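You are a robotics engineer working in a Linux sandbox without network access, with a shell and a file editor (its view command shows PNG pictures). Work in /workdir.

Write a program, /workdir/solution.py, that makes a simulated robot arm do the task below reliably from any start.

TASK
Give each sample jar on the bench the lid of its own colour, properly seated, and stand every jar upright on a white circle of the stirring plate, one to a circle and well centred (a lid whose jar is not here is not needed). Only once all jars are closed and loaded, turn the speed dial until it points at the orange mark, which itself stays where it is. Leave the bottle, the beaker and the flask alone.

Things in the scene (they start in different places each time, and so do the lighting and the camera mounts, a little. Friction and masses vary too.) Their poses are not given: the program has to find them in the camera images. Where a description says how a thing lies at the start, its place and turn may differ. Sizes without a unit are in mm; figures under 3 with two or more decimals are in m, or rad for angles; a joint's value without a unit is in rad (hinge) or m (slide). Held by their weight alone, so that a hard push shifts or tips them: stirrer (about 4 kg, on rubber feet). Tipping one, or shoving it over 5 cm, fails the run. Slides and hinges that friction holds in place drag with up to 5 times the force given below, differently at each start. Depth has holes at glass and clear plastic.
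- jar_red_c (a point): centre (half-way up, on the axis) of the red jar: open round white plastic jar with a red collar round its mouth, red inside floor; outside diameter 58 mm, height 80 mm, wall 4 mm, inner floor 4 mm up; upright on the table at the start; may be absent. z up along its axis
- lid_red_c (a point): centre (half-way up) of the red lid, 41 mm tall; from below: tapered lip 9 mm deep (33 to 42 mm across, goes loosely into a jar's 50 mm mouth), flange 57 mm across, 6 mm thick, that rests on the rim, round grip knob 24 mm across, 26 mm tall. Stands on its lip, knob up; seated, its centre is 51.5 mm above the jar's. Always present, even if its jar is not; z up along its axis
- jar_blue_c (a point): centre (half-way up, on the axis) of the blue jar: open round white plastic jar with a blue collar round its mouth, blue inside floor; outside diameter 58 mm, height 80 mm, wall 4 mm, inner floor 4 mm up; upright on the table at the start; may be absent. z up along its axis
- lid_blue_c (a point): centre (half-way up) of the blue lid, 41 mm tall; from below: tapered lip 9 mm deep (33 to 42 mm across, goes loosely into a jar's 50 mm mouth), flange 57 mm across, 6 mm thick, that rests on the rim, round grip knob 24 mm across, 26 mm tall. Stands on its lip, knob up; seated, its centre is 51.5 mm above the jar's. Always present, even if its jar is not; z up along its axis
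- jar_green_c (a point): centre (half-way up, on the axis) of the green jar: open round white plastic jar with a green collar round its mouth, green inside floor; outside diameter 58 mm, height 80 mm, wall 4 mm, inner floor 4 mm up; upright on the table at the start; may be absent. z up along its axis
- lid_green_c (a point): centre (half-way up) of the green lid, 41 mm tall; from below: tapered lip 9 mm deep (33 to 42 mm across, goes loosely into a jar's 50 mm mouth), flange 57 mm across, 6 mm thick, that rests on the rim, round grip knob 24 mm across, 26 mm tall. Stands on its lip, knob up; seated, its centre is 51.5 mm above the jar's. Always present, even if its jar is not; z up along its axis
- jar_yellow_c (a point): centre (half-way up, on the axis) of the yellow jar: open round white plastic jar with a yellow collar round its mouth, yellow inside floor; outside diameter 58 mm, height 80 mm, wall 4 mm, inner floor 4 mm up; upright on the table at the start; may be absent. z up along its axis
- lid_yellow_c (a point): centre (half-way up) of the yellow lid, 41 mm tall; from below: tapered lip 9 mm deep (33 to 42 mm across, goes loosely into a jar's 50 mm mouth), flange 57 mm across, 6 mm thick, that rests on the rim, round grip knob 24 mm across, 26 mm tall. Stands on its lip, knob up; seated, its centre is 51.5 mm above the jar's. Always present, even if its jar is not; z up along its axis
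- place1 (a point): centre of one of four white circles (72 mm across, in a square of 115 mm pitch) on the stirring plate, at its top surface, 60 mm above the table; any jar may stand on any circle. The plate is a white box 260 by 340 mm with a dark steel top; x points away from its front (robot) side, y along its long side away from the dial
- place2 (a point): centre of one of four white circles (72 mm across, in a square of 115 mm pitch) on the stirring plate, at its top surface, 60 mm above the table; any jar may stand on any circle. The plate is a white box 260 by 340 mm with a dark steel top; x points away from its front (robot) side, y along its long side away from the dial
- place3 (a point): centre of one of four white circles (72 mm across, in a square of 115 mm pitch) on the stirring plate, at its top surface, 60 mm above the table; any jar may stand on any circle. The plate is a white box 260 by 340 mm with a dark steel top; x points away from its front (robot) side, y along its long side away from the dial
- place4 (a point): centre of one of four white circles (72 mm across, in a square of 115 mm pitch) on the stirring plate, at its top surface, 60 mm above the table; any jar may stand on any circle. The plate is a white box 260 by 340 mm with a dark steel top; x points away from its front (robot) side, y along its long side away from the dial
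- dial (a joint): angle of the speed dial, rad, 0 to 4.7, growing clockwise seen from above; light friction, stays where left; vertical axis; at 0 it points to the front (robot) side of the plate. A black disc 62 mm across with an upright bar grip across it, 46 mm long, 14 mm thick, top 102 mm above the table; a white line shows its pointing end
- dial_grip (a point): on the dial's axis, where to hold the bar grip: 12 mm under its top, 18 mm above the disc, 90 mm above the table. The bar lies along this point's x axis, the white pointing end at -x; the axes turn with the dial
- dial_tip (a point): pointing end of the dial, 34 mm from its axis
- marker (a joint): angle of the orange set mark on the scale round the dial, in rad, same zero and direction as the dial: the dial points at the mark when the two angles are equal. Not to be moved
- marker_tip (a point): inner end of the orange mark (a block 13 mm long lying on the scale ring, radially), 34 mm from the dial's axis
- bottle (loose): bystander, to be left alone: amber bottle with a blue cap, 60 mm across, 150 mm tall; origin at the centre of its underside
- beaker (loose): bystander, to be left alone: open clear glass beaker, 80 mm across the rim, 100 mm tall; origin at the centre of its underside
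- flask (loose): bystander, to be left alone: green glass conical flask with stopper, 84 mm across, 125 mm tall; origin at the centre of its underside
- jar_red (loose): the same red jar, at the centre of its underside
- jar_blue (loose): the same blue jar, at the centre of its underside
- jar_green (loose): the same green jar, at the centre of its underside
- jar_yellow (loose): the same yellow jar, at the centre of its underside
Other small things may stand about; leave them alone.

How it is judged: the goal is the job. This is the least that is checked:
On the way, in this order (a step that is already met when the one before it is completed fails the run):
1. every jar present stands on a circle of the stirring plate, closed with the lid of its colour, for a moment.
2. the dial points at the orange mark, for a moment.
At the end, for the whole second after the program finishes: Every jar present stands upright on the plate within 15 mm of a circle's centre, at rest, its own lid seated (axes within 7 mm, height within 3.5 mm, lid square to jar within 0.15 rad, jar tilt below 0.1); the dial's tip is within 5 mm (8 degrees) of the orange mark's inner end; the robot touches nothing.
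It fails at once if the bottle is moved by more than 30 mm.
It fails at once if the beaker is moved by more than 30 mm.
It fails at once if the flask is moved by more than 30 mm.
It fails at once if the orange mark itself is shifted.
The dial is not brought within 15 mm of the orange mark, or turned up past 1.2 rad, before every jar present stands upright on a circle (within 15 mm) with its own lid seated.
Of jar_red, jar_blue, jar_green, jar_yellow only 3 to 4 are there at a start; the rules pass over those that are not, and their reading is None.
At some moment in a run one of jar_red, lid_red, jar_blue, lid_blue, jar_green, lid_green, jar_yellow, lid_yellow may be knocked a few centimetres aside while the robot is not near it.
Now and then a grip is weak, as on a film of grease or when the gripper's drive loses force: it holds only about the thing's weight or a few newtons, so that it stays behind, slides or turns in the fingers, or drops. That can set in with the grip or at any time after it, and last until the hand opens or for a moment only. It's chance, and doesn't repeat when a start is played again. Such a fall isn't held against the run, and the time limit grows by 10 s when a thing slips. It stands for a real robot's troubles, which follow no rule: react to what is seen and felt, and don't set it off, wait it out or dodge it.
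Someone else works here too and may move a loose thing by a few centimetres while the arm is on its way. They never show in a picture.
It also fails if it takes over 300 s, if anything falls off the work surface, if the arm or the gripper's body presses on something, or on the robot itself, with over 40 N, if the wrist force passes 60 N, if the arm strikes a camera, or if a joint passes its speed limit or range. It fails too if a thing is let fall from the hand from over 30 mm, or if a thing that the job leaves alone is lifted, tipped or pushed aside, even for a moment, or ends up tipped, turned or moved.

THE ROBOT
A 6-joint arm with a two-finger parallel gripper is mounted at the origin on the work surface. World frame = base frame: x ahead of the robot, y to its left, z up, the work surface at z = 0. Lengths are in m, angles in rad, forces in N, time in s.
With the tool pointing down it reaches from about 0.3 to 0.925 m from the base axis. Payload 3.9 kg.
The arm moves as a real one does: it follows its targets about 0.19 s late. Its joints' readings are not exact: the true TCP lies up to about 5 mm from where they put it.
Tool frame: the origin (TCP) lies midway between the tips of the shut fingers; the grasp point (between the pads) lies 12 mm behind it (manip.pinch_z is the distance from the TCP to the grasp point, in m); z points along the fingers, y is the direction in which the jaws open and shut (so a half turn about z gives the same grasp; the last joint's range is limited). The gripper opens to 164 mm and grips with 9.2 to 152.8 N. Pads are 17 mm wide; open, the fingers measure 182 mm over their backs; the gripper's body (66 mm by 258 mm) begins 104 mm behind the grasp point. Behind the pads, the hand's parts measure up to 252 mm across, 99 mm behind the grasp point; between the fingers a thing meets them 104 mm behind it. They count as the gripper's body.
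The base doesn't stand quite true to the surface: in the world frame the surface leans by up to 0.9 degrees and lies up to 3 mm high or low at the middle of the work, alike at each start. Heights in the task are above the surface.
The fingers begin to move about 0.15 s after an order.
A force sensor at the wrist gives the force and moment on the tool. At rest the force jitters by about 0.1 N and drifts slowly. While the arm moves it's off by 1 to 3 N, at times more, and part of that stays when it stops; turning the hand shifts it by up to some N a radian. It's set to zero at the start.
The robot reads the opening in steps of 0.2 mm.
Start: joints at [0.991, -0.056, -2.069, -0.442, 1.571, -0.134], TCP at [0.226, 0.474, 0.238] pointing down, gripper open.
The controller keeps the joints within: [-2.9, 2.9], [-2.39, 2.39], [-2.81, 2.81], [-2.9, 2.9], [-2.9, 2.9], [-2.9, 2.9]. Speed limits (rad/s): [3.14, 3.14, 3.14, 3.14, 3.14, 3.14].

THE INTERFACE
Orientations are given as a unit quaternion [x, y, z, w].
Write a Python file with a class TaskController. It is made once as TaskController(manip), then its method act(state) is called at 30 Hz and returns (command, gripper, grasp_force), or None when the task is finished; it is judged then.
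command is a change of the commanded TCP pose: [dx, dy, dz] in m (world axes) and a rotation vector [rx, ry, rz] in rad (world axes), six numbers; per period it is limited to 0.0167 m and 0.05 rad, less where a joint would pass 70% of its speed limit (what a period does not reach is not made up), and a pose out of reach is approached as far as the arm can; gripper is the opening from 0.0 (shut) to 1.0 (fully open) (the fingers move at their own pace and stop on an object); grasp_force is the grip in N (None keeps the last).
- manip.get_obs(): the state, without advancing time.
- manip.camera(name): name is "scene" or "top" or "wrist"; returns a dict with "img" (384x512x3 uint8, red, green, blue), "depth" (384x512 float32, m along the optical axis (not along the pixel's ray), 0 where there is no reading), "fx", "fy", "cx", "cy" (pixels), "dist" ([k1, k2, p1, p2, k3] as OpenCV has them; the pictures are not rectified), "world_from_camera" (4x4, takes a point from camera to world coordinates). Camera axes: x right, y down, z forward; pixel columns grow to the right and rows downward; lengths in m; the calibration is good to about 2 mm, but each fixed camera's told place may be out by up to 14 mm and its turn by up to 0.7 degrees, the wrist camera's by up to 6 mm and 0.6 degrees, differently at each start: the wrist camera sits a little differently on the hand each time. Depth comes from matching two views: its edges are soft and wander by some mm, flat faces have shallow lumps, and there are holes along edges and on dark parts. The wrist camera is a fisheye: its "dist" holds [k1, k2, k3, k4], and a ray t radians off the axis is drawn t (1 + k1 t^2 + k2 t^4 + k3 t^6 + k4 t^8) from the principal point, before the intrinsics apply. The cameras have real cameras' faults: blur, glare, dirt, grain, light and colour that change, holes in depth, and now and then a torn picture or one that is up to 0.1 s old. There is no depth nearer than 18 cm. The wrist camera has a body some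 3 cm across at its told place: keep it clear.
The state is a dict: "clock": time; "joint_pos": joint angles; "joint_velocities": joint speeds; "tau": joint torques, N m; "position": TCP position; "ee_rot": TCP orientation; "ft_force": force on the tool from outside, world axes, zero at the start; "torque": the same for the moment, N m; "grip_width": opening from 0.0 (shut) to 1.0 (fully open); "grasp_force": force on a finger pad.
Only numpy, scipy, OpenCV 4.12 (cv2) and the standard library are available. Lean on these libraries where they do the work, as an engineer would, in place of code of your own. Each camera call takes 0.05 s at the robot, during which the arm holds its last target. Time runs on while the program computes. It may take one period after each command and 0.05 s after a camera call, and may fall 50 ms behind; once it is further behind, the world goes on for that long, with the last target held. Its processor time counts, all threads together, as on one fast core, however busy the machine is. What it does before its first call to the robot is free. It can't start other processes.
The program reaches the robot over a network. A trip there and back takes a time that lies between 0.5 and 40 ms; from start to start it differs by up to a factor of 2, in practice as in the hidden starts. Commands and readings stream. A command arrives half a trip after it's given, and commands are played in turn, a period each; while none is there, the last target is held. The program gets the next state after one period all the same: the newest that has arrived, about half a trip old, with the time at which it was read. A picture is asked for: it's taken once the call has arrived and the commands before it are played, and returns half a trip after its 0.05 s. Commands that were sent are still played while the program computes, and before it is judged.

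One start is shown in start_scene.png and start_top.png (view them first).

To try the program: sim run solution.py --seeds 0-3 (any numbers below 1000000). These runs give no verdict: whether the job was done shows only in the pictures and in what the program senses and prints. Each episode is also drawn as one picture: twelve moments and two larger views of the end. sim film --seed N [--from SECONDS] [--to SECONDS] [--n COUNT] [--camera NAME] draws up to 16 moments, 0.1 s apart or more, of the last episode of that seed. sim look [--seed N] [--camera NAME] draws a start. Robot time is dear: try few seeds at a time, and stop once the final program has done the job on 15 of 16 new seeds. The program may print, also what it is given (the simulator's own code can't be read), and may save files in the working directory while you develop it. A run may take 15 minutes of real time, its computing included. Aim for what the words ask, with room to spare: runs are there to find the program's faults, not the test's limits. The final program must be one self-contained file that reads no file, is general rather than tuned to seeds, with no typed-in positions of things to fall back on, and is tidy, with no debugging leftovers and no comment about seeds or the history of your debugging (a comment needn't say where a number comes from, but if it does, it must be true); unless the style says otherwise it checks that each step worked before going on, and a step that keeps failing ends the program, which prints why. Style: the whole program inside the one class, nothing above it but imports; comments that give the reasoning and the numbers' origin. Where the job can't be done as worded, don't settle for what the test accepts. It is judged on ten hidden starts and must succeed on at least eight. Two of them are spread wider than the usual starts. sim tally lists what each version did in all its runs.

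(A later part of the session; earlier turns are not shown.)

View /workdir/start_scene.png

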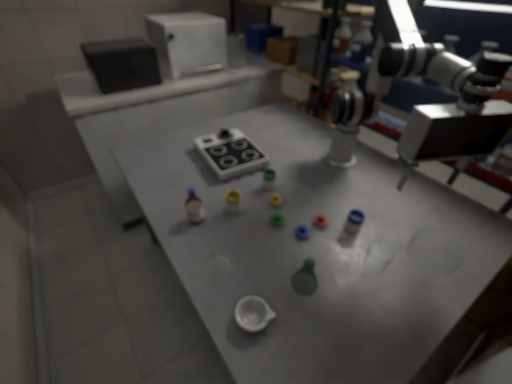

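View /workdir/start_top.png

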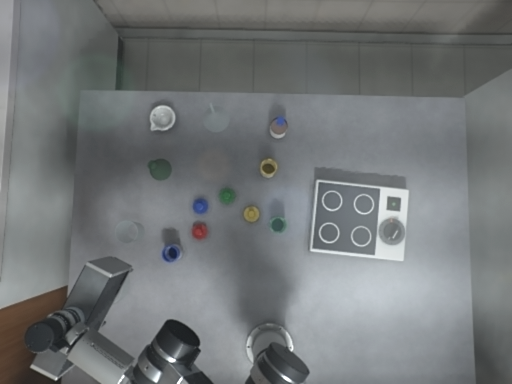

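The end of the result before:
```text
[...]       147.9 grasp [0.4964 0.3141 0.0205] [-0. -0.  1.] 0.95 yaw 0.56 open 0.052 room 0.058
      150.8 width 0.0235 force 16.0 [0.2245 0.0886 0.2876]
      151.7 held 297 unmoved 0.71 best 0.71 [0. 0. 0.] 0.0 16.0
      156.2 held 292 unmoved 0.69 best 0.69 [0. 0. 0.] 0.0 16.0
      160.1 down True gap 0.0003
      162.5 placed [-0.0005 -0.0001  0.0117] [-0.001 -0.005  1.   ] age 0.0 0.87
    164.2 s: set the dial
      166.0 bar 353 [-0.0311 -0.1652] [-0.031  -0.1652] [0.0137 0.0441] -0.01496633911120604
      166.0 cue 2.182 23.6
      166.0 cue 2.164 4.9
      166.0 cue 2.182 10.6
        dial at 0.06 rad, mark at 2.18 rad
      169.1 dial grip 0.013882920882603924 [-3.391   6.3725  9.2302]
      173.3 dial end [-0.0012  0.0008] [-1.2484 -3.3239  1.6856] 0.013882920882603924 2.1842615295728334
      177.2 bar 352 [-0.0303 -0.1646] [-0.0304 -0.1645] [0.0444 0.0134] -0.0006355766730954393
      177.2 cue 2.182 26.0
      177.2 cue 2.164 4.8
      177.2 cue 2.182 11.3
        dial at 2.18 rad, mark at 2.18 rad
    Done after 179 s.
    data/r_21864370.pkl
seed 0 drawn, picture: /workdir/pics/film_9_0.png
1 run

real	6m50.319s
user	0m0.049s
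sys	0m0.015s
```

View /workdir/pics/film_9_0.png

```bash
cd /workdir; ls -la data; df -h /workdir | tail -1; sim film --seed 0 --from 41 --to 43.5 --n 8 --camera scene
```

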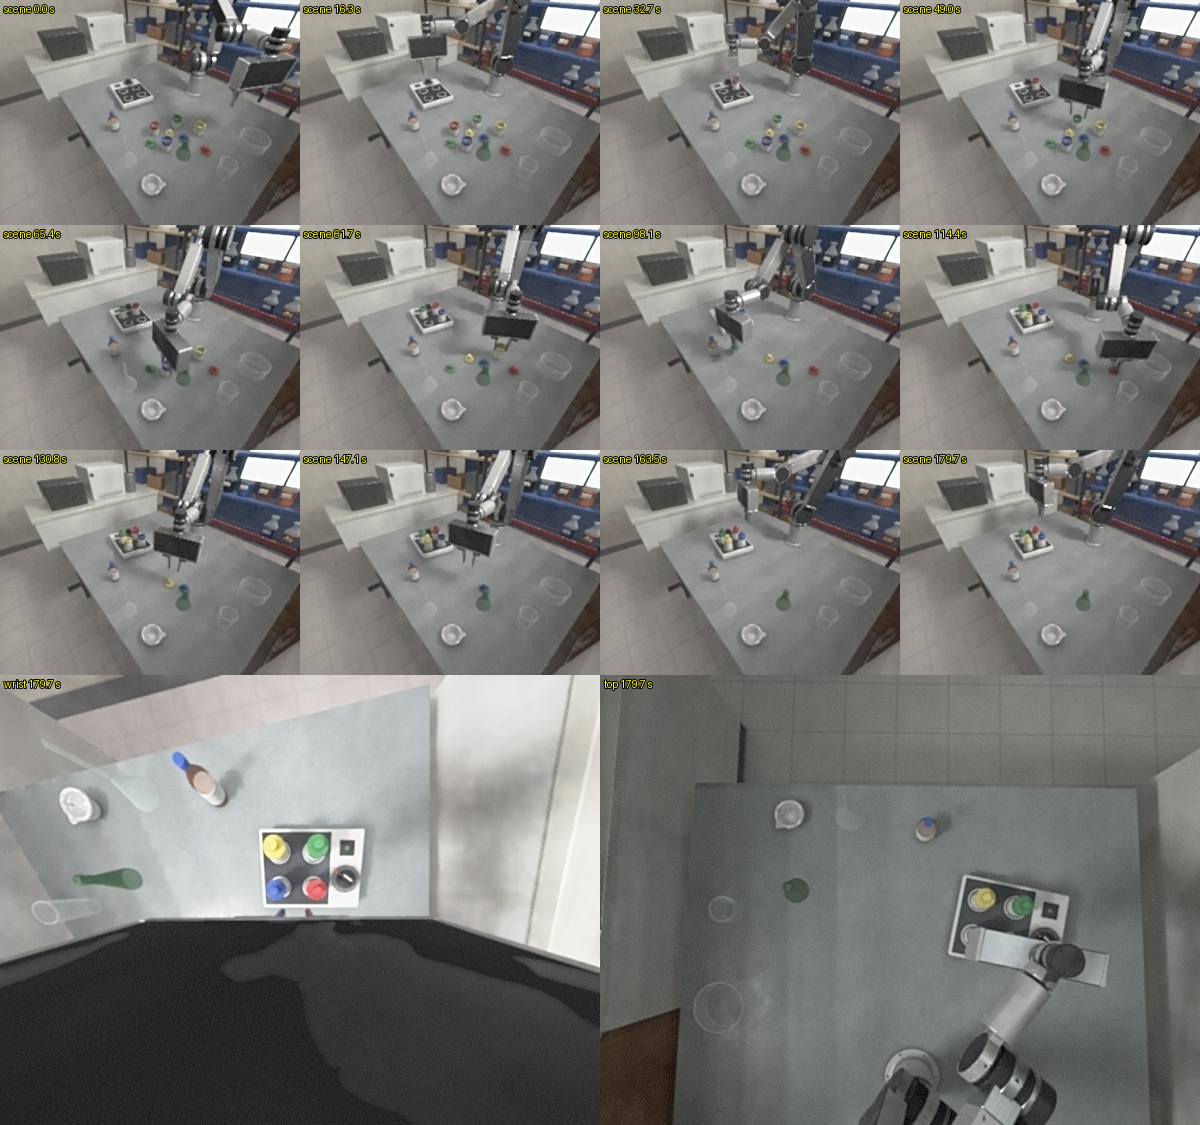

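```text
total 145528
drwxr-xr-x 2 agent agent     4096 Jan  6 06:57 .
drwxr-xr-x 5 agent agent     4096 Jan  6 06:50 ..
-rw-r--r-- 1 agent agent 27543388 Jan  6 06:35 probe_17992173187.pkl
-rw-r--r-- 1 agent agent 27543388 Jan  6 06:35 probe_17992173195.pkl
-rw-r--r-- 1 agent agent 26808653 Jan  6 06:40 q_17992176425.pkl
-rw-r--r-- 1 agent agent 67108864 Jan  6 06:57 r_21864370.pkl
/dev/vda        252G  2.1G   80G   3% /
picture: /workdir/pics/part_0_0.png
```

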